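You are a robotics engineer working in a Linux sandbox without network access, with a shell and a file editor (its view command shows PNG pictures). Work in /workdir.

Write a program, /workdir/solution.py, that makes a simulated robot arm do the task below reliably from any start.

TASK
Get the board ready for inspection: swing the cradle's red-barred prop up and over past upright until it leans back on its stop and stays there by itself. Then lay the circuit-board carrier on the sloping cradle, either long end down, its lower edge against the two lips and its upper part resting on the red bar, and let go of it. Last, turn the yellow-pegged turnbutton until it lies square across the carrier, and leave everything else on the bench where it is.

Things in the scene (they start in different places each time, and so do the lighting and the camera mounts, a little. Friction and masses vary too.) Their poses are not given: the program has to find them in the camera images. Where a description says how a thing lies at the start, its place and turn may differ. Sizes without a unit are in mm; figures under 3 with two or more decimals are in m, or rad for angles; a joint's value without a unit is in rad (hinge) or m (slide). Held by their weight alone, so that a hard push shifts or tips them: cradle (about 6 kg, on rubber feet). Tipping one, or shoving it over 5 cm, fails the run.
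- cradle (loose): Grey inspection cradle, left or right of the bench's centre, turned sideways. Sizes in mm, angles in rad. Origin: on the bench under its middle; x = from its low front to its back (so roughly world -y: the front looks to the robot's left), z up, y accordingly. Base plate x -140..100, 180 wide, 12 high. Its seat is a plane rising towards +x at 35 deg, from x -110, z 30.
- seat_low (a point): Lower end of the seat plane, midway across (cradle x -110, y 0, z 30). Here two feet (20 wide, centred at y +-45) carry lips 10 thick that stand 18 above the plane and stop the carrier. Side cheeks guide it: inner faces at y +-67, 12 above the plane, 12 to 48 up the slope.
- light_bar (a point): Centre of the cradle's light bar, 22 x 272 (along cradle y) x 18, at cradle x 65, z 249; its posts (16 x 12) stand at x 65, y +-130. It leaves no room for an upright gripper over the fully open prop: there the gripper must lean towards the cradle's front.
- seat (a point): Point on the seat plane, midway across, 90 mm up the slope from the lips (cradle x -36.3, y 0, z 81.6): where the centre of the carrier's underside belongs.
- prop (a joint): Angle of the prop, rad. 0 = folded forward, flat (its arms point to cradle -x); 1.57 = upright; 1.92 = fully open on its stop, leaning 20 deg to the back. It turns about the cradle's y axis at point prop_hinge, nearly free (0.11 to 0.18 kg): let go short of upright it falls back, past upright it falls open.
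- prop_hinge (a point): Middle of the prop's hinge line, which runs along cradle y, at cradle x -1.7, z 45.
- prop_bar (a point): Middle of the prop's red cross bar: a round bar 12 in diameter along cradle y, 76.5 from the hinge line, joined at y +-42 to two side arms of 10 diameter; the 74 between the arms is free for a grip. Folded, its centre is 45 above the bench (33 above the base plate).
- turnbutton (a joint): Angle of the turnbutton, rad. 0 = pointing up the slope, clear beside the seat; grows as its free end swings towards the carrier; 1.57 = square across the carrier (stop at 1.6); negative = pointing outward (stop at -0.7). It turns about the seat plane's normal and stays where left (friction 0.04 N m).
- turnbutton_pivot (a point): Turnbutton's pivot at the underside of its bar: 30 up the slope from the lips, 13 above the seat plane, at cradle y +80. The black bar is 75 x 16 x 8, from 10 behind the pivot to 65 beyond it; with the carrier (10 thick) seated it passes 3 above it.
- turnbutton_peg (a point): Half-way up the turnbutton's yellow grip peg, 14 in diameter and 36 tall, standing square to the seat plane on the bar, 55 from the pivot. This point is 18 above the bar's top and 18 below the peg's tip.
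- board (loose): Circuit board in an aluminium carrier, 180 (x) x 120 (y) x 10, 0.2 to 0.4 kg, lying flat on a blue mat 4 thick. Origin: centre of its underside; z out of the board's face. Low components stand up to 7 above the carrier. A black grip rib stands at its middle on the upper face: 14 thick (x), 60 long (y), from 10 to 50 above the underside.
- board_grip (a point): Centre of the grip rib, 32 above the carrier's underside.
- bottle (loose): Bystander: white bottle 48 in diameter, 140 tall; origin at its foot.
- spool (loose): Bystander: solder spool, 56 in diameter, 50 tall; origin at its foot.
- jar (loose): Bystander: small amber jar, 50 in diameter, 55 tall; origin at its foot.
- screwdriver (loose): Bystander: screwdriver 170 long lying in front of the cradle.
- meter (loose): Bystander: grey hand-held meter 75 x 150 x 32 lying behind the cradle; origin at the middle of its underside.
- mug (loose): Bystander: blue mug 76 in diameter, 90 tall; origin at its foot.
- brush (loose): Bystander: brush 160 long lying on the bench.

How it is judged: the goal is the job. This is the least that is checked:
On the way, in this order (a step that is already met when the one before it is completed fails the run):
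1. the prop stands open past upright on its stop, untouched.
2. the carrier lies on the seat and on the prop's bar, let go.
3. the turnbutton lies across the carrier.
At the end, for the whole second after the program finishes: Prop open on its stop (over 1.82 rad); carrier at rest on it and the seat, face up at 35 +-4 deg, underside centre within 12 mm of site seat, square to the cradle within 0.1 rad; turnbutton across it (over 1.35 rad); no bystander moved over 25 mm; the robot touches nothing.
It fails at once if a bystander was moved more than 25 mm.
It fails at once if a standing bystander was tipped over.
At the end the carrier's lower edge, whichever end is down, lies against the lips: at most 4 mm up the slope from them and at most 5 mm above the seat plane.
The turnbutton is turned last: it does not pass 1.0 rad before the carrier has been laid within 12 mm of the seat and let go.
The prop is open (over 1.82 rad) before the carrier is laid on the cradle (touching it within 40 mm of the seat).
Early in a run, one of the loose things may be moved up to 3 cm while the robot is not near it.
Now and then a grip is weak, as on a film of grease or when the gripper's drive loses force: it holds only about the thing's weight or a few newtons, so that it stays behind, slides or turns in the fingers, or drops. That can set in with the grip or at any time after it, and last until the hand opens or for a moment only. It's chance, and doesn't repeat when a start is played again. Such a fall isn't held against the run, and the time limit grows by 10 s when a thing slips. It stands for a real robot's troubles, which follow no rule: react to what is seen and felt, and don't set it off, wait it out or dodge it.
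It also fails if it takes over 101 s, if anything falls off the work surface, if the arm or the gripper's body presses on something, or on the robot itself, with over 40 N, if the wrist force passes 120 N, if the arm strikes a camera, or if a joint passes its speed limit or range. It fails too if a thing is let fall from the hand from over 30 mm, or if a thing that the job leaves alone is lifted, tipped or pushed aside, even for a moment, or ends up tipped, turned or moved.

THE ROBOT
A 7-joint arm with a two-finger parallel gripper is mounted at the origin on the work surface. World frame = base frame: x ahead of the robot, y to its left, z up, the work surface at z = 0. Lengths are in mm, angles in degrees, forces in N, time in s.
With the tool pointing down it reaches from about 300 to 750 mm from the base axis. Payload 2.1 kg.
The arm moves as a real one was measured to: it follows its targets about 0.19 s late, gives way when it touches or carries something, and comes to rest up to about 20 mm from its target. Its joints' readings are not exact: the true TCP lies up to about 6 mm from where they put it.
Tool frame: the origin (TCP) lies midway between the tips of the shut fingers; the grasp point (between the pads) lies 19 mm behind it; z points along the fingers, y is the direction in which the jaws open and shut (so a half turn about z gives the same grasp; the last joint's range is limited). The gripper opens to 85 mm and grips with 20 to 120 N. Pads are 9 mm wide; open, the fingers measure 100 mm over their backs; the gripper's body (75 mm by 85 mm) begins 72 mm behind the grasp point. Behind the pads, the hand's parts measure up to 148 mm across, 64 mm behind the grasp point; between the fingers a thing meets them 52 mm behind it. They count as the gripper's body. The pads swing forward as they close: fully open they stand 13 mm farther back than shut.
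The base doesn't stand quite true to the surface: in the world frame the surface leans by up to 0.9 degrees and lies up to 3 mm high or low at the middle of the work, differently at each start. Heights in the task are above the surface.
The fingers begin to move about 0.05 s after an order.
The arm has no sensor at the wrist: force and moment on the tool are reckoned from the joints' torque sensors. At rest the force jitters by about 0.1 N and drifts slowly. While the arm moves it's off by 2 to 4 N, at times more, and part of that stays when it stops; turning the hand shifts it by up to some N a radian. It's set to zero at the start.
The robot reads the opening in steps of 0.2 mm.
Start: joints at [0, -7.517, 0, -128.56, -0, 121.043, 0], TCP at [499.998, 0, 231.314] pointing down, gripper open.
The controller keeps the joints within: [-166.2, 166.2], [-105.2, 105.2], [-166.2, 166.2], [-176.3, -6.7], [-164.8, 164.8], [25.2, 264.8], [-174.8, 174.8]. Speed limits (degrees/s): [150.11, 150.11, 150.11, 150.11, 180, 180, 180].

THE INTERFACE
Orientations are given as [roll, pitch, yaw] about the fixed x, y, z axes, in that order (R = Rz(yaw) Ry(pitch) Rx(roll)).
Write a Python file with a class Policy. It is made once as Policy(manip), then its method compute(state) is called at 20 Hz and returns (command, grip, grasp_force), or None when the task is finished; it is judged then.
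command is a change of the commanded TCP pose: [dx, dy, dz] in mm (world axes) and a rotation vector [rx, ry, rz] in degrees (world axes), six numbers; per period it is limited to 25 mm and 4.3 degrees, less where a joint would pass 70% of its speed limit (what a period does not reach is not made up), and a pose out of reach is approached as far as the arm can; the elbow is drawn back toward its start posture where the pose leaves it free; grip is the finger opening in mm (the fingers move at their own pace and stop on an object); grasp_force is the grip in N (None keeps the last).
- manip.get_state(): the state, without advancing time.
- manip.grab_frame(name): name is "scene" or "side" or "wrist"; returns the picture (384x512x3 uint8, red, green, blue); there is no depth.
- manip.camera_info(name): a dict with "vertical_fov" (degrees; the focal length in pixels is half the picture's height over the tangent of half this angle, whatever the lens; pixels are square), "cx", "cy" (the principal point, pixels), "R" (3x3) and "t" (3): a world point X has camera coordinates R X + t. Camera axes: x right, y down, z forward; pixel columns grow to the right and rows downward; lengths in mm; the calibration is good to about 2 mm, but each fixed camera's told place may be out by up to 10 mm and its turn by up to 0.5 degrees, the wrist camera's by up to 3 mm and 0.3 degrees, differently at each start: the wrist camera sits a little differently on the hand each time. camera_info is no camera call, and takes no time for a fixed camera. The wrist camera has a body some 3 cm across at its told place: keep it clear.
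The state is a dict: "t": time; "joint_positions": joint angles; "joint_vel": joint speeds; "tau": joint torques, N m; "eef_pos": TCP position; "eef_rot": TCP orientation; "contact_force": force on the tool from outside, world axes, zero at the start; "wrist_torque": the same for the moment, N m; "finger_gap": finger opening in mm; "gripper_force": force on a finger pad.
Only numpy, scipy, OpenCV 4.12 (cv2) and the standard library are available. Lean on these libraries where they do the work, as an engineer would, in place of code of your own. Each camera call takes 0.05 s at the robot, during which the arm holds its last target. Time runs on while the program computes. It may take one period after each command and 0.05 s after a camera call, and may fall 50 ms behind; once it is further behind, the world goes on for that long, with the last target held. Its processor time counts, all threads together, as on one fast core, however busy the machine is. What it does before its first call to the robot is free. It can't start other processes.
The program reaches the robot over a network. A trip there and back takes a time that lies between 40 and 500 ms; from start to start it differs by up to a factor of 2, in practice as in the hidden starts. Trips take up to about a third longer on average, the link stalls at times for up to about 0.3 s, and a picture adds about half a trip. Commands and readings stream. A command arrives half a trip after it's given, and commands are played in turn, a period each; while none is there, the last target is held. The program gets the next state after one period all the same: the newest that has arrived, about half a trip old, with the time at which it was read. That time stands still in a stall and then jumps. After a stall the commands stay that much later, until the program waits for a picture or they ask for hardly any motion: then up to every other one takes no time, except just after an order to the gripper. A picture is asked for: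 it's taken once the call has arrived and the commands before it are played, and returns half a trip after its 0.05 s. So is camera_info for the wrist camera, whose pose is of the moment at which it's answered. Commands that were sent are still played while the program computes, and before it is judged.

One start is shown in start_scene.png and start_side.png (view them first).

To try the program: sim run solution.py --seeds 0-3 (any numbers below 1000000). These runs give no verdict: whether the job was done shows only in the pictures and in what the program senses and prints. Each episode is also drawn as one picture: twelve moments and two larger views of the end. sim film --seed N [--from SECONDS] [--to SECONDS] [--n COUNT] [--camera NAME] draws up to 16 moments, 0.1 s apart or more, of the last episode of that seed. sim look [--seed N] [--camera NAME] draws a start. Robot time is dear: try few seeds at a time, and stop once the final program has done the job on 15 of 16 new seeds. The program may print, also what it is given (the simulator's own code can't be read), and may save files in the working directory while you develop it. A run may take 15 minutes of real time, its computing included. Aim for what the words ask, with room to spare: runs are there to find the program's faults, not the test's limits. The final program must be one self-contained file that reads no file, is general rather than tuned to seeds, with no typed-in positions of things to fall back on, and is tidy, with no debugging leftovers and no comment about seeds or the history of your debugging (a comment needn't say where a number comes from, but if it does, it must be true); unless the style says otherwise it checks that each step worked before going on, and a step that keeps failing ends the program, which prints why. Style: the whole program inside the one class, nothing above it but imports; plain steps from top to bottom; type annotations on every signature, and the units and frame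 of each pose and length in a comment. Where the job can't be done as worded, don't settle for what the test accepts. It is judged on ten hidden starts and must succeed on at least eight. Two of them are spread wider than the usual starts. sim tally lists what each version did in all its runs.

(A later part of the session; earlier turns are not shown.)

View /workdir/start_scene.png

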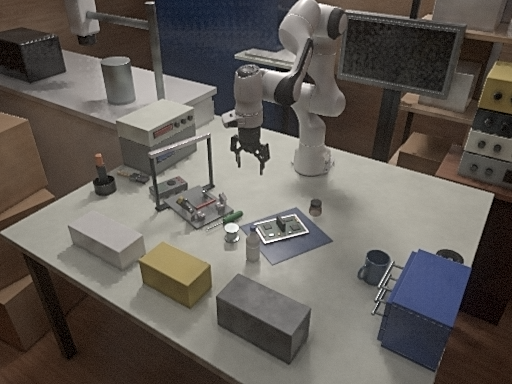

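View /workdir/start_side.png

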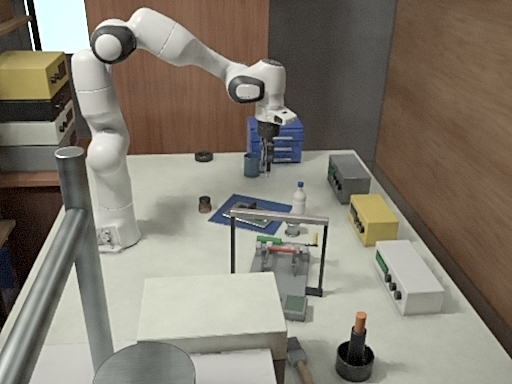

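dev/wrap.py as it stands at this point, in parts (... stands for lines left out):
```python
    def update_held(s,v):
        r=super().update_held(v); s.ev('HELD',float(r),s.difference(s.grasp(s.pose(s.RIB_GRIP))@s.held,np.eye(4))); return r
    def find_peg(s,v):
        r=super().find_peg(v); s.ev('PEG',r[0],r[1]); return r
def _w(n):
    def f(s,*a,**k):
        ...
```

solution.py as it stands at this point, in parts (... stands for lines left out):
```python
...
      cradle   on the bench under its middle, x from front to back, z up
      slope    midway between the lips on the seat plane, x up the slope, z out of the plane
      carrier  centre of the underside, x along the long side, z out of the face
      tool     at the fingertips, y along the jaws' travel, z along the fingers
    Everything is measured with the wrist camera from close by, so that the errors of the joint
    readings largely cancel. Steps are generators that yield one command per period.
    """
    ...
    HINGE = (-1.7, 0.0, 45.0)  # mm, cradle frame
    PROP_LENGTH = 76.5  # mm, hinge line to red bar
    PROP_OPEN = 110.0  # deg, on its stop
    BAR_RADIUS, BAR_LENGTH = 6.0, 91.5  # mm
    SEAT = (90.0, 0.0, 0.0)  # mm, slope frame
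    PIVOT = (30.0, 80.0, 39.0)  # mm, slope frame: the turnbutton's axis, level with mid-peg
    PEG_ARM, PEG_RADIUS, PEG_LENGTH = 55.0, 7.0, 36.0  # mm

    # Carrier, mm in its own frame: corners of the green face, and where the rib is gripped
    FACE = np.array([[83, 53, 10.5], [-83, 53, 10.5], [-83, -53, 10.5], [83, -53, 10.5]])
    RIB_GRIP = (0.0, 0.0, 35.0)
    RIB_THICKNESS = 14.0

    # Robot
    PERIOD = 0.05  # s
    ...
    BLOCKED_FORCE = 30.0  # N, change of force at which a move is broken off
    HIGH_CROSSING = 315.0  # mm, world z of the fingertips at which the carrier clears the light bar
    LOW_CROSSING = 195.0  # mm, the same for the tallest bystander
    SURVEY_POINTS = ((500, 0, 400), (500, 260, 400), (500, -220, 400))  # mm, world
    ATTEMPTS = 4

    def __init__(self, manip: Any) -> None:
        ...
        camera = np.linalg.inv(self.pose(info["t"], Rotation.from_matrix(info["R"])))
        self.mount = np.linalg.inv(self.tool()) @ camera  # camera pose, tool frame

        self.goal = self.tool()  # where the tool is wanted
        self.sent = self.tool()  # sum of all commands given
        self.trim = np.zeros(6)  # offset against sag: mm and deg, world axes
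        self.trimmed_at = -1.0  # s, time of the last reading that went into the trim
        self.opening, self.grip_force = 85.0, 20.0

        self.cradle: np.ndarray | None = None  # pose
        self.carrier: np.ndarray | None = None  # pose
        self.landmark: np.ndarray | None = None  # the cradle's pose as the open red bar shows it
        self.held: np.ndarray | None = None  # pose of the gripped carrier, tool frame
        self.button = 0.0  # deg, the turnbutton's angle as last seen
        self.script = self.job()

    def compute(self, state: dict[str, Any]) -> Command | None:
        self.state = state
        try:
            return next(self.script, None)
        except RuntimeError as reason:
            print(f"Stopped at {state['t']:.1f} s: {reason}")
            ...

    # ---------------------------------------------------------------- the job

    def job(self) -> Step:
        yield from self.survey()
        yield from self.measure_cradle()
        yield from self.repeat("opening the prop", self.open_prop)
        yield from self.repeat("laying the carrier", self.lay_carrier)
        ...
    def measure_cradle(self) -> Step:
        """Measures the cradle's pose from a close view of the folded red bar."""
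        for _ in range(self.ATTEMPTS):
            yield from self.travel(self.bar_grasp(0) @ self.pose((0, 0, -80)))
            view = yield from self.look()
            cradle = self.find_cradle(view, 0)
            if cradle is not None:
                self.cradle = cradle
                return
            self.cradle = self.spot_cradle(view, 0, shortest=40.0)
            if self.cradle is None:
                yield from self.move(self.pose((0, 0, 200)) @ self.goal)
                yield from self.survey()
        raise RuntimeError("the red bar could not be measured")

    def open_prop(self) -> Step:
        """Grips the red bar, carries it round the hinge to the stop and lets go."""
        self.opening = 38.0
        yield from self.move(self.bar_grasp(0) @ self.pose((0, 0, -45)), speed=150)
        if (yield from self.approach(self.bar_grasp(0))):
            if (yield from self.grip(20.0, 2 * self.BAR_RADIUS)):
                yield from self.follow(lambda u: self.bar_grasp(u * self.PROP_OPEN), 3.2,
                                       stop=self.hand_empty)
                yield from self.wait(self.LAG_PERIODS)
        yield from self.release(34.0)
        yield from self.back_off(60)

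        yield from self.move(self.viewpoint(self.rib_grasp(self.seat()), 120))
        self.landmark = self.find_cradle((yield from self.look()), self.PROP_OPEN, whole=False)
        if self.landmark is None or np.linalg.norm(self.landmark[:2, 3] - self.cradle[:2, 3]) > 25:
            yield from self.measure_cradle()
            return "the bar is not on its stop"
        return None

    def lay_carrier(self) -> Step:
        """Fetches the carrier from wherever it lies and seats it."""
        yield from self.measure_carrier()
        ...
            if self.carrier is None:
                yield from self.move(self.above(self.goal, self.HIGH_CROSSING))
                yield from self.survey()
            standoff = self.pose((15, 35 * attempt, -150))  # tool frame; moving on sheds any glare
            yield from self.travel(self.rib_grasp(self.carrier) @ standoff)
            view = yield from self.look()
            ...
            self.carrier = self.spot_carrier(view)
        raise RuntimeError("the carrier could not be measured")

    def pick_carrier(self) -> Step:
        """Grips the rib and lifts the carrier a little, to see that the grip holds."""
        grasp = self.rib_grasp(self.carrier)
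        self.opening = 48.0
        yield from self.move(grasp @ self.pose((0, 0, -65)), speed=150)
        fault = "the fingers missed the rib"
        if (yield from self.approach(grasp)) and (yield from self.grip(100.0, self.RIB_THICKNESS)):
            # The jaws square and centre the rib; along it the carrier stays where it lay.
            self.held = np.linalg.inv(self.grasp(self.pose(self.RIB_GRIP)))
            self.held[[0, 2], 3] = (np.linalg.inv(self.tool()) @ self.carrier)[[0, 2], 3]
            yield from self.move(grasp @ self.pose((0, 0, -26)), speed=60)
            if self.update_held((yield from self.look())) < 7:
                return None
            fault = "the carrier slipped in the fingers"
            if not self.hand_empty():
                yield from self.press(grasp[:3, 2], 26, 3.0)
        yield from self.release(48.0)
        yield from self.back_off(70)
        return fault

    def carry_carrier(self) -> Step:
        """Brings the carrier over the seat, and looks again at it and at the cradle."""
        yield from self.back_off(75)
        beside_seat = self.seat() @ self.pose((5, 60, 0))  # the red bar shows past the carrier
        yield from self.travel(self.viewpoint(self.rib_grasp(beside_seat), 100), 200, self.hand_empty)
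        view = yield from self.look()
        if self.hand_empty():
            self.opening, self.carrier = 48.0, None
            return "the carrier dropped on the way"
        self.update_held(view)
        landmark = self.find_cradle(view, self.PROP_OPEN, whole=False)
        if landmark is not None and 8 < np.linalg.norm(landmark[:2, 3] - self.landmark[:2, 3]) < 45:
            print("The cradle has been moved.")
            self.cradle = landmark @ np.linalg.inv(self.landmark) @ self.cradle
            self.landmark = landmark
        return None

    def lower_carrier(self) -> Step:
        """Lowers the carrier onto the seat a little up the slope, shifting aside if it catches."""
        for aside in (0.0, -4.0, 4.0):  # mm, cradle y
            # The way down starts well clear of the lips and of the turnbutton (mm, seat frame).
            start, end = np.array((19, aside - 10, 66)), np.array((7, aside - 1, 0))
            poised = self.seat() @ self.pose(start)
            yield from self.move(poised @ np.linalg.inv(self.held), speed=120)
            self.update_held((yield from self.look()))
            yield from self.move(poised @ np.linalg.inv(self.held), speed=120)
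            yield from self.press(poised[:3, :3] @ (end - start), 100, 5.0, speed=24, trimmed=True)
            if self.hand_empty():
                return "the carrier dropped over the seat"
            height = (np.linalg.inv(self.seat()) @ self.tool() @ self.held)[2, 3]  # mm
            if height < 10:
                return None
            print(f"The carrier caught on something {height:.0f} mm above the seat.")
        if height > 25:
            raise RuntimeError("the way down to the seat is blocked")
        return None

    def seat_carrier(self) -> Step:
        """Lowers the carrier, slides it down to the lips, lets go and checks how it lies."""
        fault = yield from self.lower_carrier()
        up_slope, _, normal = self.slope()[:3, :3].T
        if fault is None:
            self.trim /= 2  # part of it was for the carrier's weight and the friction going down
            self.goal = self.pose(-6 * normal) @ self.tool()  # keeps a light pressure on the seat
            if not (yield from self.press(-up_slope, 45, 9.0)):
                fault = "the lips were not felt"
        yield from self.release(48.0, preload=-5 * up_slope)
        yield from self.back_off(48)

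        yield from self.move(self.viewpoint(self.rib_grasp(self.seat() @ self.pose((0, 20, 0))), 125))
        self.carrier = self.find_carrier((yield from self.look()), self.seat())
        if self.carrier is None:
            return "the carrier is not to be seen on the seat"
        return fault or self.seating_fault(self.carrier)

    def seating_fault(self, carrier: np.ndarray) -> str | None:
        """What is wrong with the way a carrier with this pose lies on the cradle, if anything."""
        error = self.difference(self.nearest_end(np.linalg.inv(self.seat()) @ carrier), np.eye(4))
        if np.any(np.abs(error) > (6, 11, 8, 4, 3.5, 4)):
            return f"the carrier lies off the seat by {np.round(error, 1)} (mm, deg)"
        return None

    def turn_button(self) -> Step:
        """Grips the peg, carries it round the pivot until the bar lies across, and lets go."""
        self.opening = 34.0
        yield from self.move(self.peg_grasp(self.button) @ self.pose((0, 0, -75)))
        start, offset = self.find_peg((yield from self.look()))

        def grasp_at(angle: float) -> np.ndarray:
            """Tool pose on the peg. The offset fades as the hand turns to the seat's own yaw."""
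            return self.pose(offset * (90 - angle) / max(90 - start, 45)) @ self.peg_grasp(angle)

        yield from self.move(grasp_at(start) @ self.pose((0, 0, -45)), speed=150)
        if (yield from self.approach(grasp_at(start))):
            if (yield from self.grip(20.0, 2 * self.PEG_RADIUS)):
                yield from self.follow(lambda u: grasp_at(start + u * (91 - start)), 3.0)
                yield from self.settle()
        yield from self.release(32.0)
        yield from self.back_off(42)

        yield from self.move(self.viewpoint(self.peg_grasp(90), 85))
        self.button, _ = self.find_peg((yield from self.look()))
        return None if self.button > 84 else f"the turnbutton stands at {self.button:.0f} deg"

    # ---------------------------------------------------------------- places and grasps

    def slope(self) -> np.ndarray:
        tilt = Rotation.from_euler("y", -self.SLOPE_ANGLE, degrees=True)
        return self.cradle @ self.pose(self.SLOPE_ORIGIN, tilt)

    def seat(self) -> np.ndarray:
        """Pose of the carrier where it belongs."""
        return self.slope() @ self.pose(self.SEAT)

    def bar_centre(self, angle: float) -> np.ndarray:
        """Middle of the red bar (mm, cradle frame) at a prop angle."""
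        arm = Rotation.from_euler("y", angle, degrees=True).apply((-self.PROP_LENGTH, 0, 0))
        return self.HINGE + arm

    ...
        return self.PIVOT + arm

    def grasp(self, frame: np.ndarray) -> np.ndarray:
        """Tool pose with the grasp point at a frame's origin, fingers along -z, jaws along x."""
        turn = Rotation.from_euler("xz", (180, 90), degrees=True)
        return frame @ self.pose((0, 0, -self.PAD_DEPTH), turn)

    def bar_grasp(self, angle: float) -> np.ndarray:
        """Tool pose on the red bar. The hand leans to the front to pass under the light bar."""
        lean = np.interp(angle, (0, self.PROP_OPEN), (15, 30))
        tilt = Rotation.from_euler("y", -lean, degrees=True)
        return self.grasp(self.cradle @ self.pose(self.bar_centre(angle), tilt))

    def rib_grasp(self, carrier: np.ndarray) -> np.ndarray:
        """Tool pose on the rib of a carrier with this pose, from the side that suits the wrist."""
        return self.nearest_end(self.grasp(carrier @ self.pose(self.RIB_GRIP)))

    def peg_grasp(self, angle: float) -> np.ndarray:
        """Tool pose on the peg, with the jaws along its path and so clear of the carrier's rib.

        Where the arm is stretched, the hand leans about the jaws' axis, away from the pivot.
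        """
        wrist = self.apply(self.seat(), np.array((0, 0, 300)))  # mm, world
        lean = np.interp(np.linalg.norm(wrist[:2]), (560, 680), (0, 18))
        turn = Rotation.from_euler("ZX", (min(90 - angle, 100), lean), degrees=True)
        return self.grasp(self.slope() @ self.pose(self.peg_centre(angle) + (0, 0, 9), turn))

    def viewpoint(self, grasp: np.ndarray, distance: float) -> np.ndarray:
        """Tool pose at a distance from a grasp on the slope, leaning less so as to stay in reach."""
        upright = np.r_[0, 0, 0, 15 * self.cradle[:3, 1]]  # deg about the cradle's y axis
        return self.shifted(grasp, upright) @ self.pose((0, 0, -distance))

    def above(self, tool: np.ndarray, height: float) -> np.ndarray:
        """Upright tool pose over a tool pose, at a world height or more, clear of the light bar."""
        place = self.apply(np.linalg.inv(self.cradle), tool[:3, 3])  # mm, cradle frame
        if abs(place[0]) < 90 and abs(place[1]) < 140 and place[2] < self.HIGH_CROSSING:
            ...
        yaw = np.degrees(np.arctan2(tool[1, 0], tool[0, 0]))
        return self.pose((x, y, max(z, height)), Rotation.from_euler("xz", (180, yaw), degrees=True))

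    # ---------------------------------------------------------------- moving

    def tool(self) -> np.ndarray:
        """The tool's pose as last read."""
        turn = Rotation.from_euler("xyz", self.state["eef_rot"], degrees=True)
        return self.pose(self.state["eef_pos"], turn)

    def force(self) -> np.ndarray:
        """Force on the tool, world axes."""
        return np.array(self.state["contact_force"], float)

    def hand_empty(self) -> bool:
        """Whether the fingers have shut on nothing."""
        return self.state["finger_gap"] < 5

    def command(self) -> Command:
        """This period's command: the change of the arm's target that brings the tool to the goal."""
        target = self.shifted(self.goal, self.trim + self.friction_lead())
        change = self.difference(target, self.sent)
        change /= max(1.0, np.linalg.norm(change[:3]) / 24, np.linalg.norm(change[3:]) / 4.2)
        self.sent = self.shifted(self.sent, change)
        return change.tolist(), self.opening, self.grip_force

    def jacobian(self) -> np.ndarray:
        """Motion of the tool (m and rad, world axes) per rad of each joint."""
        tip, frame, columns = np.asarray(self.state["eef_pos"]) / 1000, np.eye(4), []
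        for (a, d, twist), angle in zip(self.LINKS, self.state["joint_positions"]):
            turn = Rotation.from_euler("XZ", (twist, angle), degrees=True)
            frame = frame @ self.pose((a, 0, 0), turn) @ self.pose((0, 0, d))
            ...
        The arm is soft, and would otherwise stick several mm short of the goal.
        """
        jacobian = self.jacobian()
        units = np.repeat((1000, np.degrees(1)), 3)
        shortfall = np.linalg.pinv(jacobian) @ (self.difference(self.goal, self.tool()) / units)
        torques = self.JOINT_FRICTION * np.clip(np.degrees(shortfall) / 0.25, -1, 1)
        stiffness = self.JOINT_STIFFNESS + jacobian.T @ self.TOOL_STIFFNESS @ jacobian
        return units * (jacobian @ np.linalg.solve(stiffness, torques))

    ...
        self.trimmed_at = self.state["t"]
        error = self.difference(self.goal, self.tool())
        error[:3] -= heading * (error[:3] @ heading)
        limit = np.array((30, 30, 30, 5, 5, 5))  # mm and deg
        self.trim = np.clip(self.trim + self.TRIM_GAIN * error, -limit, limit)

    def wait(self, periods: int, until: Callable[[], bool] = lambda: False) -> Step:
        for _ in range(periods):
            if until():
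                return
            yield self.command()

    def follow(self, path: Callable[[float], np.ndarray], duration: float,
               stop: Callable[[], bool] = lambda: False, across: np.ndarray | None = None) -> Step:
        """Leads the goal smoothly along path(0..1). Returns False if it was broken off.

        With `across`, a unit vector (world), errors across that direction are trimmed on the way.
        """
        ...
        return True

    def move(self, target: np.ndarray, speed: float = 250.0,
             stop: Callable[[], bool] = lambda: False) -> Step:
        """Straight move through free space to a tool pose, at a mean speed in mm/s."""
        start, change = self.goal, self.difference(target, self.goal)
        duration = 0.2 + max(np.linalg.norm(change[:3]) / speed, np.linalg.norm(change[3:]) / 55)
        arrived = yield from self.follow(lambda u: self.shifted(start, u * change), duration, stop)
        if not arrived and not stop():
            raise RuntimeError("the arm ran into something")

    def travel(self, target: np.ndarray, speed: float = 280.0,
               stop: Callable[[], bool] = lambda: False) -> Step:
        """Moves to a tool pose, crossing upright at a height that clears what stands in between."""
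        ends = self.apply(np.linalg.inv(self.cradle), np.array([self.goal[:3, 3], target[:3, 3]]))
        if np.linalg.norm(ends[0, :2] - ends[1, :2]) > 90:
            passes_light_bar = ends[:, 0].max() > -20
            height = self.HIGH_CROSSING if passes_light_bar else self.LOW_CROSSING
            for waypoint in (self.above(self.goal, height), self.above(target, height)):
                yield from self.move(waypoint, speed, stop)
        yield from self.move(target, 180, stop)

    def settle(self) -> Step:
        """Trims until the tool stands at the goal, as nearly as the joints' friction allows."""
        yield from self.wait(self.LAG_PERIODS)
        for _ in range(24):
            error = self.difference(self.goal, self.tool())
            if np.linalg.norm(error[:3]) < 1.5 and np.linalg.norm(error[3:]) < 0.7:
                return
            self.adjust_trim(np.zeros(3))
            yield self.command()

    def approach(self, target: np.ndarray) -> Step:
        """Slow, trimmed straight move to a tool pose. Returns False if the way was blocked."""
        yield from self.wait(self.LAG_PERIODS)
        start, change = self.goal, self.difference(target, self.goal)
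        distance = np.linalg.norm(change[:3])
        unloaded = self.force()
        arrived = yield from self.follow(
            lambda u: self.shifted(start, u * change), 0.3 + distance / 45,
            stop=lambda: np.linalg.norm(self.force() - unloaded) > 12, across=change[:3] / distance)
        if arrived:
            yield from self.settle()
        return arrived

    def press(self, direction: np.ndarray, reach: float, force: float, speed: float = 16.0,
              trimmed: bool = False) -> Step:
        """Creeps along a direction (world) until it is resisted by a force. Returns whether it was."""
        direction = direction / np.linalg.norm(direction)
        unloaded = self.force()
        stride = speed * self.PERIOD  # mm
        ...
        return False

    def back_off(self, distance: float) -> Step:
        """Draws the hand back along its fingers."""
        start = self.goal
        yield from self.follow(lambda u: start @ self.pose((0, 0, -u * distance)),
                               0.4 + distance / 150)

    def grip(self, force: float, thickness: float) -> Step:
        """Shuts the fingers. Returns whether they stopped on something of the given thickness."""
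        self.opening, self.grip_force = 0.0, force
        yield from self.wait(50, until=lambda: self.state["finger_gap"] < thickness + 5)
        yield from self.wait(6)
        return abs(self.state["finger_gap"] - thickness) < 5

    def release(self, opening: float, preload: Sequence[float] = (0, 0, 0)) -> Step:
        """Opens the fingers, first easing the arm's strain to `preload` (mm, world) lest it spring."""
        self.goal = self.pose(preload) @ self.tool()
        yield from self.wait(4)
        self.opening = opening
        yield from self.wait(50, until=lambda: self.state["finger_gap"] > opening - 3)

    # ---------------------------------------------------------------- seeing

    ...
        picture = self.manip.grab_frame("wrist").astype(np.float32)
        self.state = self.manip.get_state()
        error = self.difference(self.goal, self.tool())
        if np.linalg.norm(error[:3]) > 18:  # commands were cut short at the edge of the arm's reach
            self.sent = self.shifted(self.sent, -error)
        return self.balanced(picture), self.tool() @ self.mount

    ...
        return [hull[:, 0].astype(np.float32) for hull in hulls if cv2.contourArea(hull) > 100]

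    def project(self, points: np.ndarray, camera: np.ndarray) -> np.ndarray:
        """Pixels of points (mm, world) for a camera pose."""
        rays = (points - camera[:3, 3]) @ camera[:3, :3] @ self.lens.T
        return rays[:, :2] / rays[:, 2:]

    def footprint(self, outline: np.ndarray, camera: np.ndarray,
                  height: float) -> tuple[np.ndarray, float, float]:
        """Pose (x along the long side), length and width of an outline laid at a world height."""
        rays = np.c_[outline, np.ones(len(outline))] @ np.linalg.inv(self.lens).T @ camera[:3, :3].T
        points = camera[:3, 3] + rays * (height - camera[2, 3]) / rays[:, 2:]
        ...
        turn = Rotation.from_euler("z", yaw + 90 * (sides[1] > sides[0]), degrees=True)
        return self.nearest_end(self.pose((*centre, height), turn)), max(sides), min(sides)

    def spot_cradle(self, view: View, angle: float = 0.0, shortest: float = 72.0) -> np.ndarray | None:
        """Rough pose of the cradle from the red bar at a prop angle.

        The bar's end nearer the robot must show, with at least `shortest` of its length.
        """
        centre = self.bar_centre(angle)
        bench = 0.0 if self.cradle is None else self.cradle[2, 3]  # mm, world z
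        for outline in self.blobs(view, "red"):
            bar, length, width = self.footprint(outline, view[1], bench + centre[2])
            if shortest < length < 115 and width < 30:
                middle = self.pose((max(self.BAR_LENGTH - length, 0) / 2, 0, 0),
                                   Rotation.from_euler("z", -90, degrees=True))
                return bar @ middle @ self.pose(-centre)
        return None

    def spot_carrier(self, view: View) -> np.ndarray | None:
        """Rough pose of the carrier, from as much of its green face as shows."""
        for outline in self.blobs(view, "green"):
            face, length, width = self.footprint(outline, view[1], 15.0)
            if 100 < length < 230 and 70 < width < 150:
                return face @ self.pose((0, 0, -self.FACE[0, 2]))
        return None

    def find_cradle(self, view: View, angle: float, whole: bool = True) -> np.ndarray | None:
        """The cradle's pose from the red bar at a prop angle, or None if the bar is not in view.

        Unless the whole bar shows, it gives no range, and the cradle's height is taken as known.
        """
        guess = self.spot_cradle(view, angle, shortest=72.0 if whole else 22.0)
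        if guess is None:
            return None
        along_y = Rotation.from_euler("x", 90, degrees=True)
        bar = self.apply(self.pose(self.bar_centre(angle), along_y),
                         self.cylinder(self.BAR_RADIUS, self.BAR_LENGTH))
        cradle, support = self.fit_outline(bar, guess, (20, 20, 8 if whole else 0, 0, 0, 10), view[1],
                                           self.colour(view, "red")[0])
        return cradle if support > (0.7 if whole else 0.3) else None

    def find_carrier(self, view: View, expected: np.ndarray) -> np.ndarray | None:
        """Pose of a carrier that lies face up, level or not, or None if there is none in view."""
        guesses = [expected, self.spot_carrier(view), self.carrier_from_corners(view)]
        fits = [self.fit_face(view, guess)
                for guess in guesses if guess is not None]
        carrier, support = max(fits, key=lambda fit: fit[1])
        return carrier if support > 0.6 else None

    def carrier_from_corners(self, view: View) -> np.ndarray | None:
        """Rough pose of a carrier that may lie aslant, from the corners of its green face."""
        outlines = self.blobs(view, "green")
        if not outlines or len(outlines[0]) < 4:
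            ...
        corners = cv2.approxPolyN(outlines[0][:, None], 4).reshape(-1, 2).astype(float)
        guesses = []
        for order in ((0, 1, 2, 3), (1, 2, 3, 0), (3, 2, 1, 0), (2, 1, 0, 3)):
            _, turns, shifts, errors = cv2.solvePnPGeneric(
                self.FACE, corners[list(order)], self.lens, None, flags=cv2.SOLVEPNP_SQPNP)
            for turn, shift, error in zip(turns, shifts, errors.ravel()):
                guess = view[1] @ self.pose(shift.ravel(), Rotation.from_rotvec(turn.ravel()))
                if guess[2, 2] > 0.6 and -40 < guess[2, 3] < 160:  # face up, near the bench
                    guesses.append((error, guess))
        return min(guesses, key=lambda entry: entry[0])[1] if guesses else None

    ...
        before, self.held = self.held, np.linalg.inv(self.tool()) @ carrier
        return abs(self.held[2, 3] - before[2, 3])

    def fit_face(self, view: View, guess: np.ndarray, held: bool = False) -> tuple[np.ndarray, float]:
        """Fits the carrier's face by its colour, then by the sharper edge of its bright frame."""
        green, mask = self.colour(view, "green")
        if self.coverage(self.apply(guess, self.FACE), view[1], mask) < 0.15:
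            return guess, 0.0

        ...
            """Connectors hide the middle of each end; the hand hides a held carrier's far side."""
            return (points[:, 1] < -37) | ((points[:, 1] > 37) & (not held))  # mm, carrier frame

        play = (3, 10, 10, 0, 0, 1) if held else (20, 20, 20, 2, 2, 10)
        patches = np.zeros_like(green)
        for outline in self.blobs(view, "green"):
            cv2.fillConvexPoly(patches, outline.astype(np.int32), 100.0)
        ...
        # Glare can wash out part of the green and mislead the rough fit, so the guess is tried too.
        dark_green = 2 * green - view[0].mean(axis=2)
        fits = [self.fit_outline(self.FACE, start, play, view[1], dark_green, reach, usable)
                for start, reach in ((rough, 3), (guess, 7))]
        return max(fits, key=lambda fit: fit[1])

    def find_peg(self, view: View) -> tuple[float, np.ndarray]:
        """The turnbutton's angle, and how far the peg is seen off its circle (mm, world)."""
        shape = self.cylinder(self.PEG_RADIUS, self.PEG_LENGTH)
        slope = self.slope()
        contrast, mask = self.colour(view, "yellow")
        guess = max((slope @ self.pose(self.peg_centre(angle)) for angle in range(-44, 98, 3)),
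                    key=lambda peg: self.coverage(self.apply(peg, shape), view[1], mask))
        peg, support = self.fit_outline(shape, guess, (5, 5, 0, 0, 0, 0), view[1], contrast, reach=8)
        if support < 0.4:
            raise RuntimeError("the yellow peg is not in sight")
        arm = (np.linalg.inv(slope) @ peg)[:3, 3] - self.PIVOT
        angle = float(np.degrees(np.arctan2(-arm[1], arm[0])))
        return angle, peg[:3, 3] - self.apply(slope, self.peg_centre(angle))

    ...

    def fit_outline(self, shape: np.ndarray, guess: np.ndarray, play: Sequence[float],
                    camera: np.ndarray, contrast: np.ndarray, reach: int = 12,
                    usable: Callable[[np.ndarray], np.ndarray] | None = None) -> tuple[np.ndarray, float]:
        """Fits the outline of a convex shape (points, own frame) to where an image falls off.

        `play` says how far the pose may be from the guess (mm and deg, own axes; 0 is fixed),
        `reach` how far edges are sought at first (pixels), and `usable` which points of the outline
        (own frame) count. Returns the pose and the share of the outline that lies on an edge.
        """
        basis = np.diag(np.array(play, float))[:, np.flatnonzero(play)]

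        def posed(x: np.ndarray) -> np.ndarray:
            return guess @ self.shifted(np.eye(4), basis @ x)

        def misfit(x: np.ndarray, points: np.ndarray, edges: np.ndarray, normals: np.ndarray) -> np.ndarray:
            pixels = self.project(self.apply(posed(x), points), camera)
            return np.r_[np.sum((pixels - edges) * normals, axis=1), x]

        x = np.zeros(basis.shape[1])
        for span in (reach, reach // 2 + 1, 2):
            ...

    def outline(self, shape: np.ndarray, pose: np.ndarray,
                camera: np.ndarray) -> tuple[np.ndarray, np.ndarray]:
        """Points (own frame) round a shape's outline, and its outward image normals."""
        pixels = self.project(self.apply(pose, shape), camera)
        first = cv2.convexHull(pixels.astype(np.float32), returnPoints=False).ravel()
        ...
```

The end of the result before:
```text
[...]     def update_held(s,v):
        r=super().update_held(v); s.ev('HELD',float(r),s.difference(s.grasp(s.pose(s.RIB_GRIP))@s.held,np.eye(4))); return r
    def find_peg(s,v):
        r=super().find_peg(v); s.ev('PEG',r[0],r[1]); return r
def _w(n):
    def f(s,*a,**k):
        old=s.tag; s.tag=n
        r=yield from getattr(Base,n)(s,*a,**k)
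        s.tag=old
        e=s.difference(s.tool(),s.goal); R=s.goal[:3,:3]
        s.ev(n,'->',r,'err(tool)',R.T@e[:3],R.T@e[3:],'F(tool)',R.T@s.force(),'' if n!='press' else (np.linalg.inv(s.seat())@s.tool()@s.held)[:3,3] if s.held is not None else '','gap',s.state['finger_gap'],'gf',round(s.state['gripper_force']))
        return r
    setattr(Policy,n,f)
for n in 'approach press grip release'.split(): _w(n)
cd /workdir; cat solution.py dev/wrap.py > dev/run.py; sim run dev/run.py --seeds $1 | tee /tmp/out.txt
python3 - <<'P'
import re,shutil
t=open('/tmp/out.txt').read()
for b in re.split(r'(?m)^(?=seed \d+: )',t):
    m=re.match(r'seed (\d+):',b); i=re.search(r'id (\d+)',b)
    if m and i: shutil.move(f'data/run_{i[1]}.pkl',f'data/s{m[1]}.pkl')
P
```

```bash
cd /workdir && cp solution.py dev/solution_before_tidy.py && python3 - <<'P'
s=open('solution.py').read()
def r(a,b,n=1):
    global s
    assert s.count(a)==n,(s.count(a),a)
    s=s.replace(a,b)

r('''      tool     at the fingertips, y along the jaws' travel, z along the fingers
''','''      seat     the carrier's frame when it lies where it belongs
      tool     at the fingertips, y along the jaws' travel, z along the fingers
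''')
r('''    BAR_RADIUS, BAR_LENGTH = 6.0, 91.5  # mm
''','''    BAR_RADIUS, BAR_LENGTH = 6.0, 91.5  # mm; the length of the red as it shows in pictures
''')
r('''    # Carrier, mm in its own frame: corners of the green face, and where the rib is gripped
    FACE = np.array([[83, 53, 10.5], [-83, 53, 10.5], [-83, -53, 10.5], [83, -53, 10.5]])
    RIB_GRIP = (0.0, 0.0, 35.0)
    RIB_THICKNESS = 14.0
''','''    # Carrier. FACE holds the corners of the green face (mm, carrier frame) as it shows in pictures.
    FACE = np.array([[83, 53, 10.5], [-83, 53, 10.5], [-83, -53, 10.5], [83, -53, 10.5]])
    RIB_GRIP = (0.0, 0.0, 35.0)  # mm, carrier frame
    RIB_THICKNESS = 14.0  # mm
''')
r('''    SURVEY_POINTS = ((500, 0, 400), (500, 260, 400), (500, -220, 400))  # mm, world
''','''    SURVEY_POINTS = ((500, 0, 400), (500, 260, 400), (500, -220, 400))  # mm, world: fingertips
''')
r('''        self.goal = self.tool()  # where the tool is wanted
        self.sent = self.tool()  # sum of all commands given
''','''        self.goal = self.tool()  # world pose at which the tool is wanted
        self.sent = self.tool()  # world pose that all commands given add up to
''')
r("self.opening, self.grip_force = 85.0, 20.0\n","self.opening, self.grip_force = 85.0, 20.0  # mm and N, as ordered\n")
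r('''        self.cradle: np.ndarray | None = None  # pose
        self.carrier: np.ndarray | None = None  # pose
        self.landmark: np.ndarray | None = None  # the cradle's pose as the open red bar shows it
''','''        self.cradle: np.ndarray | None = None  # world pose
        self.carrier: np.ndarray | None = None  # world pose
        self.landmark: np.ndarray | None = None  # world pose of the cradle as the open bar shows it
''')
r('''-> Command | None:
        self.state = state
''','''-> Command | None:
        """This period's command, or None once the job is done or given up."""
        self.state = state
''')
r('''    def job(self) -> Step:
''','''    def job(self) -> Step:
        """The whole job, in order."""
''')
r("yield from self.travel(self.bar_grasp(0) @ self.pose((0, 0, -80)))","yield from self.travel(self.behind(self.bar_grasp(0), 80))  # mm")
r("self.spot_cradle(view, 0, shortest=40.0)\n","self.spot_cradle(view, 0, shortest=40.0)  # mm\n")
r("yield from self.move(self.pose((0, 0, 200)) @ self.goal)\n","yield from self.move(self.pose((0, 0, 200)) @ self.goal)  # mm, world\n")

a=s.index('    def open_prop(self)'); b=s.index('    def lay_carrier')
s=s[:a]+'''    def open_prop(self) -> Step:
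        """Grips the red bar, carries it round the hinge to the stop and lets go."""
        self.opening = 38.0  # mm
        yield from self.move(self.behind(self.bar_grasp(0), 45), speed=150)  # mm, mm/s
        if (yield from self.approach(self.bar_grasp(0))):
            if (yield from self.grip(20.0, 2 * self.BAR_RADIUS)):  # N, mm
                yield from self.follow(lambda u: self.bar_grasp(u * self.PROP_OPEN),
                                       duration=3.2, stop=self.hand_empty)
                yield from self.wait(self.LAG_PERIODS)
        yield from self.release(34.0)  # mm
        yield from self.back_off(60)  # mm

        yield from self.move(self.viewpoint(self.rib_grasp(self.seat()), 120))  # mm
        self.landmark = self.find_cradle((yield from self.look()), self.PROP_OPEN, whole=False)
        if self.landmark is None or self.apart(self.landmark, self.cradle) > 25:  # mm
            yield from self.measure_cradle()
            return "the bar is not on its stop"
        return None

'''+s[b:]
r("standoff = self.pose((15, 35 * attempt, -150))  # tool frame; moving on sheds any glare","standoff = self.pose((15, 35 * attempt, -150))  # mm, tool frame; moving on sheds glare")

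a=s.index('    def pick_carrier(self)'); b=s.index('    # ---------------------------------------------------------------- places')
s=s[:a]+'''    def pick_carrier(self) -> Step:
        """Grips the rib and lifts the carrier a little, to see that the grip holds."""
        grasp = self.rib_grasp(self.carrier)  # world pose of the tool
        lift = 26.0  # mm
        self.opening = 48.0  # mm
        yield from self.move(self.behind(grasp, 65), speed=150)  # mm, mm/s
        fault = "the fingers missed the rib"
        if (yield from self.approach(grasp)) and (yield from self.grip(100.0, self.RIB_THICKNESS)):
            # The jaws square and centre the rib; along it the carrier stays where it lay.
            self.held = np.linalg.inv(self.grasp(self.pose(self.RIB_GRIP)))
            self.held[[0, 2], 3] = (np.linalg.inv(self.tool()) @ self.carrier)[[0, 2], 3]
            yield from self.move(self.behind(grasp, lift), speed=60)  # mm/s
            if self.update_held((yield from self.look())) < 7:  # mm
                return None
            fault = "the carrier slipped in the fingers"
            if not self.hand_empty():
                yield from self.press(grasp[:3, 2], lift, force=3.0)
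        yield from self.release(48.0)  # mm
        yield from self.back_off(70)  # mm
        return fault

    def carry_carrier(self) -> Step:
        """Brings the carrier over the seat, and looks again at it and at the cradle."""
        yield from self.back_off(75)  # mm
        beside_seat = self.seat() @ self.pose((5, 60, 0))  # mm, seat frame: the red bar shows past
        yield from self.travel(self.viewpoint(self.rib_grasp(beside_seat), 100),  # mm
                               speed=200, stop=self.hand_empty)  # mm/s
        view = yield from self.look()
        if self.hand_empty():
            self.opening, self.carrier = 48.0, None  # mm
            return "the carrier dropped on the way"
        self.update_held(view)
        landmark = self.find_cradle(view, self.PROP_OPEN, whole=False)
        if landmark is not None and 8 < self.apart(landmark, self.landmark) < 45:  # mm
            print("The cradle has been moved.")
            self.cradle = landmark @ np.linalg.inv(self.landmark) @ self.cradle
            self.landmark = landmark
        return None

    def seat_carrier(self) -> Step:
        """Lowers the carrier, slides it down to the lips, lets go and checks how it lies."""
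        fault = yield from self.lower_carrier()
        up_slope, _, normal = self.slope()[:3, :3].T  # unit vectors, world
        if fault is None:
            self.trim /= 2  # part of it was for the carrier's weight and the friction going down
            self.goal = self.pose(-6 * normal) @ self.tool()  # mm, world: keeps a light pressure
            if not (yield from self.press(-up_slope, 45, force=9.0)):  # mm, N
                fault = "the lips were not felt"
        yield from self.release(48.0, preload=-5 * up_slope)  # mm; mm, world
        yield from self.back_off(48)  # mm

        beside_seat = self.seat() @ self.pose((0, 20, 0))  # mm, seat frame
        yield from self.move(self.viewpoint(self.rib_grasp(beside_seat), 125))  # mm
        self.carrier = self.find_carrier((yield from self.look()), self.seat())
        if self.carrier is None:
            return "the carrier is not to be seen on the seat"
        return fault or self.seating_fault(self.carrier)

    def lower_carrier(self) -> Step:
        """Lowers the carrier onto the seat a little up the slope, shifting aside if it catches."""
        for aside in (0.0, -4.0, 4.0):  # mm, seat y
            # The way down starts well clear of the lips and of the turnbutton (mm, seat frame).
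            start, end = np.array((19, aside - 10, 66)), np.array((7, aside - 1, 0))
            poised = self.seat() @ self.pose(start)  # world pose of the carrier
            yield from self.move(poised @ np.linalg.inv(self.held), speed=120)  # mm/s
            self.update_held((yield from self.look()))
            yield from self.move(poised @ np.linalg.inv(self.held), speed=120)  # mm/s
            yield from self.press(poised[:3, :3] @ (end - start), 100,  # mm
                                  force=5.0, speed=24, trimmed=True)  # N, mm/s
            if self.hand_empty():
                return "the carrier dropped over the seat"
            height = (np.linalg.inv(self.seat()) @ self.tool() @ self.held)[2, 3]  # mm, seat z
            if height < 10:
                return None
            print(f"The carrier caught on something {height:.0f} mm above the seat.")
        if height > 25:
            raise RuntimeError("the way down to the seat is blocked")
        return None

    def seating_fault(self, carrier: np.ndarray) -> str | None:
        """What is wrong with how a carrier at this world pose lies on the cradle, if anything."""
        error = self.difference(self.nearest_end(np.linalg.inv(self.seat()) @ carrier), np.eye(4))
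        if np.any(np.abs(error) > (6, 11, 8, 4, 3.5, 4)):  # mm and deg, seat frame
            return f"the carrier lies off the seat by {np.round(error, 1)} (mm, deg)"
        return None

    def turn_button(self) -> Step:
        """Grips the peg, carries it round the pivot until the bar lies across, and lets go."""
        self.opening = 34.0  # mm
        viewpoint = self.behind(self.peg_grasp(self.button), 75)  # mm
        start, offset = yield from self.measure_peg(viewpoint)  # deg; mm, world

        def grasp_at(angle: float) -> np.ndarray:
            """World pose of the tool on the peg. The offset fades as the hand turns square."""
            return self.pose(offset * (90 - angle) / max(90 - start, 45)) @ self.peg_grasp(angle)

        yield from self.move(self.behind(grasp_at(start), 45), speed=150)  # mm, mm/s
        if (yield from self.approach(grasp_at(start))):
            if (yield from self.grip(20.0, 2 * self.PEG_RADIUS)):  # N, mm
                yield from self.follow(lambda u: grasp_at(start + u * (91 - start)), duration=3.0)
                yield from self.settle()
        yield from self.release(32.0)  # mm
        yield from self.back_off(42)  # mm

        self.button, _ = yield from self.measure_peg(self.viewpoint(self.peg_grasp(90), 85))  # mm
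        return None if self.button > 84 else f"the turnbutton stands at {self.button:.0f} deg"

    def measure_peg(self, viewpoint: np.ndarray) -> Step:
        """Returns what `find_peg` sees from a world pose of the tool, or else from beside it."""
        for shift in ((0, 0, 0), (0, 20, -15), (0, -20, -15)):  # mm, tool frame
            yield from self.move(viewpoint @ self.pose(shift))
            peg = self.find_peg((yield from self.look()))
            if peg is not None:
                return peg
        raise RuntimeError("the yellow peg is not in sight")

'''+s[b:]

r('''    def slope(self) -> np.ndarray:
''','''    def slope(self) -> np.ndarray:
        """World pose of the slope frame."""
''')
r('"""Pose of the carrier where it belongs."""','"""World pose of the carrier where it belongs."""')
r('"""Tool pose with the grasp point at a frame\'s origin, fingers along -z, jaws along x."""','"""Tool pose with the grasp point at a frame\'s origin, fingers along -z, jaws along x."""')
r('"""Tool pose on the red bar. The hand leans to the front to pass under the light bar."""','"""World pose of the tool on the red bar, leaning to the front to clear the light bar."""')
r("(0, self.PROP_OPEN), (15, 30))\n","(0, self.PROP_OPEN), (15, 30))  # deg\n")
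r('"""Tool pose on the rib of a carrier with this pose, from the side that suits the wrist."""','"""World pose of the tool on a carrier\'s rib, from the side that suits the wrist."""')
r('"""Tool pose on the peg, with the jaws along its path and so clear of the carrier\'s rib.','"""World pose of the tool on the peg, with the jaws along its path and so clear of the rib.')
r("np.array((0, 0, 300)))  # mm, world","np.array((0, 0, 300)))  # mm, from seat frame to world")
r("(560, 680), (0, 18))\n","(560, 680), (0, 18))  # mm of reach to deg\n")
r('''        return self.grasp(self.slope() @ self.pose(self.peg_centre(angle) + (0, 0, 9), turn))
''','''        upper_half = self.peg_centre(angle) + (0, 0, 9)  # mm, slope frame
        return self.grasp(self.slope() @ self.pose(upper_half, turn))

    def behind(self, tool: np.ndarray, distance: float) -> np.ndarray:
        """A tool pose drawn back along its fingers by a distance (mm)."""
        return tool @ self.pose((0, 0, -distance))
''')
r('"""Tool pose at a distance from a grasp on the slope, leaning less so as to stay in reach."""','"""World pose of the tool a distance (mm) off a grasp, leaning less to stay in reach."""')
r("return self.shifted(grasp, upright) @ self.pose((0, 0, -distance))","return self.behind(self.shifted(grasp, upright), distance)")
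a=s.index('        """Upright tool pose over a tool pose'); b=s.index('    # ---------------------------------------------------------------- moving')
s=s[:a]+'''        """Upright world pose over a tool pose, at a world z (mm) or more, clear of the light bar."""
        place = self.apply(np.linalg.inv(self.cradle), tool[:3, 3])  # mm, cradle frame
        if abs(place[0]) < 90 and abs(place[1]) < 140 and place[2] < self.HIGH_CROSSING:
            place[0] = -90  # mm, cradle x: in front of the light bar
        x, y, z = self.apply(self.cradle, place)  # mm, world
        yaw = np.degrees(np.arctan2(tool[1, 0], tool[0, 0]))
        upright = Rotation.from_euler("xz", (180, yaw), degrees=True)
        return self.pose((x, y, max(z, height)), upright)

'''+s[b:]
r('"""The tool\'s pose as last read."""','"""The tool\'s world pose as last read."""')
r('"""Force on the tool, world axes."""','"""Force on the tool (N, world axes)."""')
r('return self.state["finger_gap"] < 5\n','return self.state["finger_gap"] < 5  # mm\n')
r('"""This period\'s command: the change of the arm\'s target that brings the tool to the goal."""','"""The change of the arm\'s target that brings the tool to the goal, and the hand\'s order."""')
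r('''        change = self.difference(target, self.sent)
''','''        change = self.difference(target, self.sent)  # mm and deg, world axes
''')
r('''        tip, frame, columns = np.asarray(self.state["eef_pos"]) / 1000, np.eye(4), []
''','''        tip = np.asarray(self.state["eef_pos"]) / 1000  # m, world
        frame, columns = np.eye(4), []
''')
r("units = np.repeat((1000, np.degrees(1)), 3)\n","units = np.repeat((1000, np.degrees(1)), 3)  # mm per m, deg per rad\n")
r("np.degrees(shortfall) / 0.25, -1, 1)\n","np.degrees(shortfall) / 0.25, -1, 1)  # N m\n")
r("limit = np.array((30, 30, 30, 5, 5, 5))  # mm and deg","limit = np.array((30, 30, 30, 5, 5, 5))  # mm and deg, world axes")
r('''lambda: False) -> Step:
        for _ in range(periods):''','''lambda: False) -> Step:
        """Holds the goal for some periods, or until a condition is met."""
        for _ in range(periods):''')
r('''               stop: Callable[[], bool] = lambda: False, across: np.ndarray | None = None) -> Step:
        """Leads the goal smoothly along path(0..1). Returns False if it was broken off.
''','''               stop: Callable[[], bool] = lambda: False, across: np.ndarray | None = None) -> Step:
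        """Leads the goal along path(0..1), world poses, in `duration` s. False if broken off.
''')
r('"""Straight move through free space to a tool pose, at a mean speed in mm/s."""','"""Straight move through free space to a world pose, at a mean speed in mm/s."""')
r('''        duration = 0.2 + max(np.linalg.norm(change[:3]) / speed, np.linalg.norm(change[3:]) / 55)
''','''        distance, angle = np.linalg.norm(change[:3]), np.linalg.norm(change[3:])  # mm, deg
        duration = 0.2 + max(distance / speed, angle / 55)  # s
''')
r('''        """Moves to a tool pose, crossing upright at a height that clears what stands in between."""
        ends = self.apply(np.linalg.inv(self.cradle), np.array([self.goal[:3, 3], target[:3, 3]]))
        if np.linalg.norm(ends[0, :2] - ends[1, :2]) > 90:
            passes_light_bar = ends[:, 0].max() > -20
''','''        """Moves to a world pose, crossing upright at a height that clears what is in between."""
        if self.apart(self.goal, target) > 90:  # mm
            ends = np.linalg.inv(self.cradle) @ np.array([self.goal, target])  # cradle frame
            passes_light_bar = ends[:, 0, 3].max() > -20  # mm, cradle x
''')
r("yield from self.move(target, 180, stop)\n","yield from self.move(target, 180, stop)  # mm/s\n")
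r("np.linalg.norm(error[3:]) < 0.7:\n","np.linalg.norm(error[3:]) < 0.7:  # mm, deg\n")
r('"""Slow, trimmed straight move to a tool pose. Returns','"""Slow, trimmed straight move to a world pose. Returns')
r('''        distance = np.linalg.norm(change[:3])
        unloaded = self.force()
        arrived = yield from self.follow(
            lambda u: self.shifted(start, u * change), 0.3 + distance / 45,
            stop=lambda: np.linalg.norm(self.force() - unloaded) > 12, across=change[:3] / distance)
''','''        distance = np.linalg.norm(change[:3])  # mm
        unloaded = self.force()
        arrived = yield from self.follow(
            lambda u: self.shifted(start, u * change), duration=0.3 + distance / 45,  # s
            stop=lambda: np.linalg.norm(self.force() - unloaded) > 12,  # N
            across=change[:3] / distance)
''')
r('''        """Creeps along a direction (world) until it is resisted by a force. Returns whether it was."""
''','''        """Creeps along a direction (world), `reach` mm at most, at a speed in mm/s.

        Stops once it is resisted by a force (N), and returns whether it was.
        """
''')
r('"""Draws the hand back along its fingers."""','"""Draws the hand back along its fingers by a distance (mm)."""')
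r('''        yield from self.follow(lambda u: start @ self.pose((0, 0, -u * distance)),
                               0.4 + distance / 150)
''','''        yield from self.follow(lambda u: self.behind(start, u * distance),
                               duration=0.4 + distance / 150)  # s
''')
r('"""Shuts the fingers. Returns whether they stopped on something of the given thickness."""','"""Shuts the fingers with a force (N). Returns whether they stopped at a thickness (mm)."""')
r('''< thickness + 5)
''','''< thickness + 5)  # mm
''')
r('''- thickness) < 5
''','''- thickness) < 5  # mm
''')
r('''        """Opens the fingers, first easing the arm's strain to `preload` (mm, world) lest it spring."""
''','''        """Opens the fingers to `opening` mm.

        First the arm's strain is eased to `preload` (mm, world), so that it does not spring.
        """
''')
r('''> opening - 3)
''','''> opening - 3)  # mm
''')
r('''        if np.linalg.norm(error[:3]) > 18:  # commands were cut short at the edge of the arm's reach
''','''        if np.linalg.norm(error[:3]) > 18:  # mm; commands were cut short at the edge of the reach
''')
r('"""Pixels of points (mm, world) for a camera pose."""','"""Pixels of points (mm, world) for a world pose of the camera."""')
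r('"""Pose (x along the long side), length and width of an outline laid at a world height."""','"""World pose (x along it), length and width (mm) of an outline laid at a world z (mm)."""')
r('''    def spot_cradle(self, view: View, angle: float = 0.0, shortest: float = 72.0) -> np.ndarray | None:
        """Rough pose of the cradle from the red bar at a prop angle.

        The bar's end nearer the robot must show, with at least `shortest` of its length.
        """
        centre = self.bar_centre(angle)
''','''    def spot_cradle(self, view: View, angle: float = 0.0,
                    shortest: float = 72.0) -> np.ndarray | None:
        """Rough world pose of the cradle from the red bar at a prop angle.

        The bar's end nearer the robot must show, with at least `shortest` mm of its length.
        """
        centre = self.bar_centre(angle)  # mm, cradle frame
''')
r('''width < 30:
                middle = self.pose((max(self.BAR_LENGTH - length, 0) / 2, 0, 0),
                                   Rotation.from_euler("z", -90, degrees=True))
''','''width < 30:  # mm
                hidden = max(self.BAR_LENGTH - length, 0)  # mm, along the bar
                middle = self.pose((hidden / 2, 0, 0), Rotation.from_euler("z", -90, degrees=True))
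''')
r('"""Rough pose of the carrier, from','"""Rough world pose of the carrier, from')
r("self.footprint(outline, view[1], 15.0)\n","self.footprint(outline, view[1], 15.0)  # mm, world z on the mat\n")
r("70 < width < 150:\n","70 < width < 150:  # mm\n")
r('"""The cradle\'s pose from the red bar at a prop angle, or None if the bar is not in view.','"""The cradle\'s world pose from the red bar at a prop angle, or None if that is not seen.')
r("shortest=72.0 if whole else 22.0)\n","shortest=72.0 if whole else 22.0)  # mm\n")
r('''self.BAR_LENGTH))
        cradle, support = self.fit_outline(bar, guess, (20, 20, 8 if whole else 0, 0, 0, 10), view[1],
                                           self.colour(view, "red")[0])
''','''self.BAR_LENGTH))  # mm, cradle frame
        play = (20, 20, 8 if whole else 0, 0, 0, 10)  # mm and deg, cradle frame
        cradle, support = self.fit_outline(bar, guess, play, view[1], self.colour(view, "red")[0])
''')
r('"""Pose of a carrier that lies face up, level or not, or None if there is none in view."""','"""World pose of a carrier that lies face up, level or not, or None if none is in view."""')
r('''        fits = [self.fit_face(view, guess)
                for guess in guesses if guess is not None]
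''','''        fits = [self.fit_face(view, guess) for guess in guesses if guess is not None]
''')
r('"""Rough pose of a carrier that may lie aslant,','"""Rough world pose of a carrier that may lie aslant,')
r('''            _, turns, shifts, errors = cv2.solvePnPGeneric(
                self.FACE, corners[list(order)], self.lens, None, flags=cv2.SOLVEPNP_SQPNP)
''','''            try:
                _, turns, shifts, errors = cv2.solvePnPGeneric(
                    self.FACE, corners[list(order)], self.lens, None, flags=cv2.SOLVEPNP_SQPNP)
            except cv2.error:  # the corners lie too close together
                return None
''')
r("for turn, shift, error in zip(turns, shifts, errors.ravel()):","for turn, shift, error in zip(turns, shifts, np.ravel(errors)):")
r("< 160:  # face up, near the bench","< 160:  # face up; mm, world z")
r('''    def fit_face(self, view: View, guess: np.ndarray, held: bool = False) -> tuple[np.ndarray, float]:
        """Fits the carrier's face by its colour, then by the sharper edge of its bright frame."""
''','''    def fit_face(self, view: View, guess: np.ndarray,
                 held: bool = False) -> tuple[np.ndarray, float]:
        """Fits the carrier's world pose to its green, then to the sharper edge of its frame."""
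''')
r("else (20, 20, 20, 2, 2, 10)\n","else (20, 20, 20, 2, 2, 10)  # mm, deg, carrier frame\n")
r("((rough, 3), (guess, 7))]\n","((rough, 3), (guess, 7))]  # pixels\n")
r('''    def find_peg(self, view: View) -> tuple[float, np.ndarray]:
        """The turnbutton's angle, and how far the peg is seen off its circle (mm, world)."""
''','''    def find_peg(self, view: View) -> tuple[float, np.ndarray] | None:
        """The turnbutton's angle and the peg's offset from its circle (mm, world), if it shows."""
''')
r('''        peg, support = self.fit_outline(shape, guess, (5, 5, 0, 0, 0, 0), view[1], contrast, reach=8)
        if support < 0.4:
            raise RuntimeError("the yellow peg is not in sight")
        arm = (np.linalg.inv(slope) @ peg)[:3, 3] - self.PIVOT
''','''        play = (5, 5, 0, 0, 0, 0)  # mm and deg, slope frame
        peg, support = self.fit_outline(shape, guess, play, view[1], contrast, reach=8)
        if support < 0.4:
            return None
        arm = (np.linalg.inv(slope) @ peg)[:3, 3] - self.PIVOT  # mm, slope frame
''')
r('''                    usable: Callable[[np.ndarray], np.ndarray] | None = None) -> tuple[np.ndarray, float]:
        """Fits the outline of a convex shape (points, own frame) to where an image falls off.
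''','''                    usable: Callable[[np.ndarray], np.ndarray] | None = None,
                    ) -> tuple[np.ndarray, float]:
        """Fits the outline of a convex shape (points, mm, own frame) to where an image falls off.
''')
r("(own frame) count. Returns the pose and the share of the outline that lies on an edge.","(own frame) count. Returns the world pose and the share of the outline that is on an edge.")
r('''        def posed(x: np.ndarray) -> np.ndarray:
''','''        def posed(x: np.ndarray) -> np.ndarray:
            """World pose for the unknowns, which are in units of the play."""
''')
r('''        def misfit(x: np.ndarray, points: np.ndarray, edges: np.ndarray, normals: np.ndarray) -> np.ndarray:
''','''        def misfit(x: np.ndarray, points: np.ndarray, edges: np.ndarray,
                   normals: np.ndarray) -> np.ndarray:
            """Distances from the outline to the edges (pixels), and a weak pull to the guess."""
''')
r('"""Points (own frame) round a shape\'s outline, and its outward image normals."""','"""Points (mm, own frame) round a shape\'s outline, and its outward image normals."""')
r('''-> np.ndarray:
        matrix = np.eye(4)
''','''-> np.ndarray:
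        """The pose with a position (mm) and a rotation, both in its parent's frame."""
        matrix = np.eye(4)
''')
r('''-> np.ndarray:
        return points @ pose[:3, :3].T + pose[:3, 3]
''','''-> np.ndarray:
        """Points (mm) taken from a pose's own frame into its parent's."""
        return points @ pose[:3, :3].T + pose[:3, 3]

    @staticmethod
    def apart(first: np.ndarray, second: np.ndarray) -> float:
        """Level distance (mm) between two world poses."""
        return float(np.linalg.norm(first[:2, 3] - second[:2, 3]))
''')
open('solution.py','w').write(s)
P
awk 'length>100{print FILENAME": "FNR": "length": "$0}' solution.py; python3 -c "import ast;ast.parse(open('solution.py').read())"; python3 -m pyflakes solution.py 2>&1 | head; wc -l solution.py
sed -i "s/r=super().find_peg(v); s.ev('PEG',r\[0\],r\[1\]); return r/r=super().find_peg(v); s.ev('PEG',*(r or [None])); return r/" dev/wrap.py; grep -n PEG dev/wrap.py; sim tally | tail -30
```

```text
solution.py: 357: 101:         """Upright world pose over a tool pose, at a world z (mm) or more, clear of the light bar."""
813 solution.py
35:        r=super().find_peg(v); s.ev('PEG',*(r or [None])); return r
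version 1, dev/probe.py: 2 runs, on seeds 0-1; peak wrist force 1 N, highest fall 0 mm, largest shift of a thing to be left alone 0 mm
version 2, dev/probe2.py: 2 runs, on seeds 2-3; peak wrist force 2 N, highest fall 0 mm, largest shift of a thing to be left alone 0 mm
version 3, dev/run.py: 1 runs, on seeds 0; peak wrist force 12 N, highest fall 0 mm, largest shift of a thing to be left alone 0 mm
version 4, dev/run.py: 1 runs, on seeds 1; peak wrist force 26 N, highest fall 0 mm, largest shift of a thing to be left alone 0 mm
version 5, dev/run.py: 2 runs, on seeds 1-2; peak wrist force 10 N, highest fall 0 mm, largest shift of a thing to be left alone 0 mm
version 6, dev/run.py: 4 runs, on seeds 3-6; peak wrist force 13 N, highest fall 0 mm, largest shift of a thing to be left alone 0 mm
version 7, dev/run.py: 4 runs, on seeds 4-7; peak wrist force 13 N, highest fall 0 mm, largest shift of a thing to be left alone 0 mm
version 8, dev/run.py: 5 runs, on seeds 5-9; peak wrist force 15 N, highest fall 0 mm, largest shift of a thing to be left alone 0 mm
version 9, dev/run.py: 1 runs, on seeds 8; peak wrist force 14 N, highest fall 0 mm, largest shift of a thing to be left alone 0 mm
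version 10, dev/run.py: 1 runs, on seeds 9; peak wrist force 10 N, highest fall 249 mm, largest shift of a thing to be left alone 0 mm
version 11, dev/run.py: 1 runs, on seeds 10; peak wrist force 12 N, highest fall 74 mm, largest shift of a thing to be left alone 21 mm
The program as it stands hasn't run.
```

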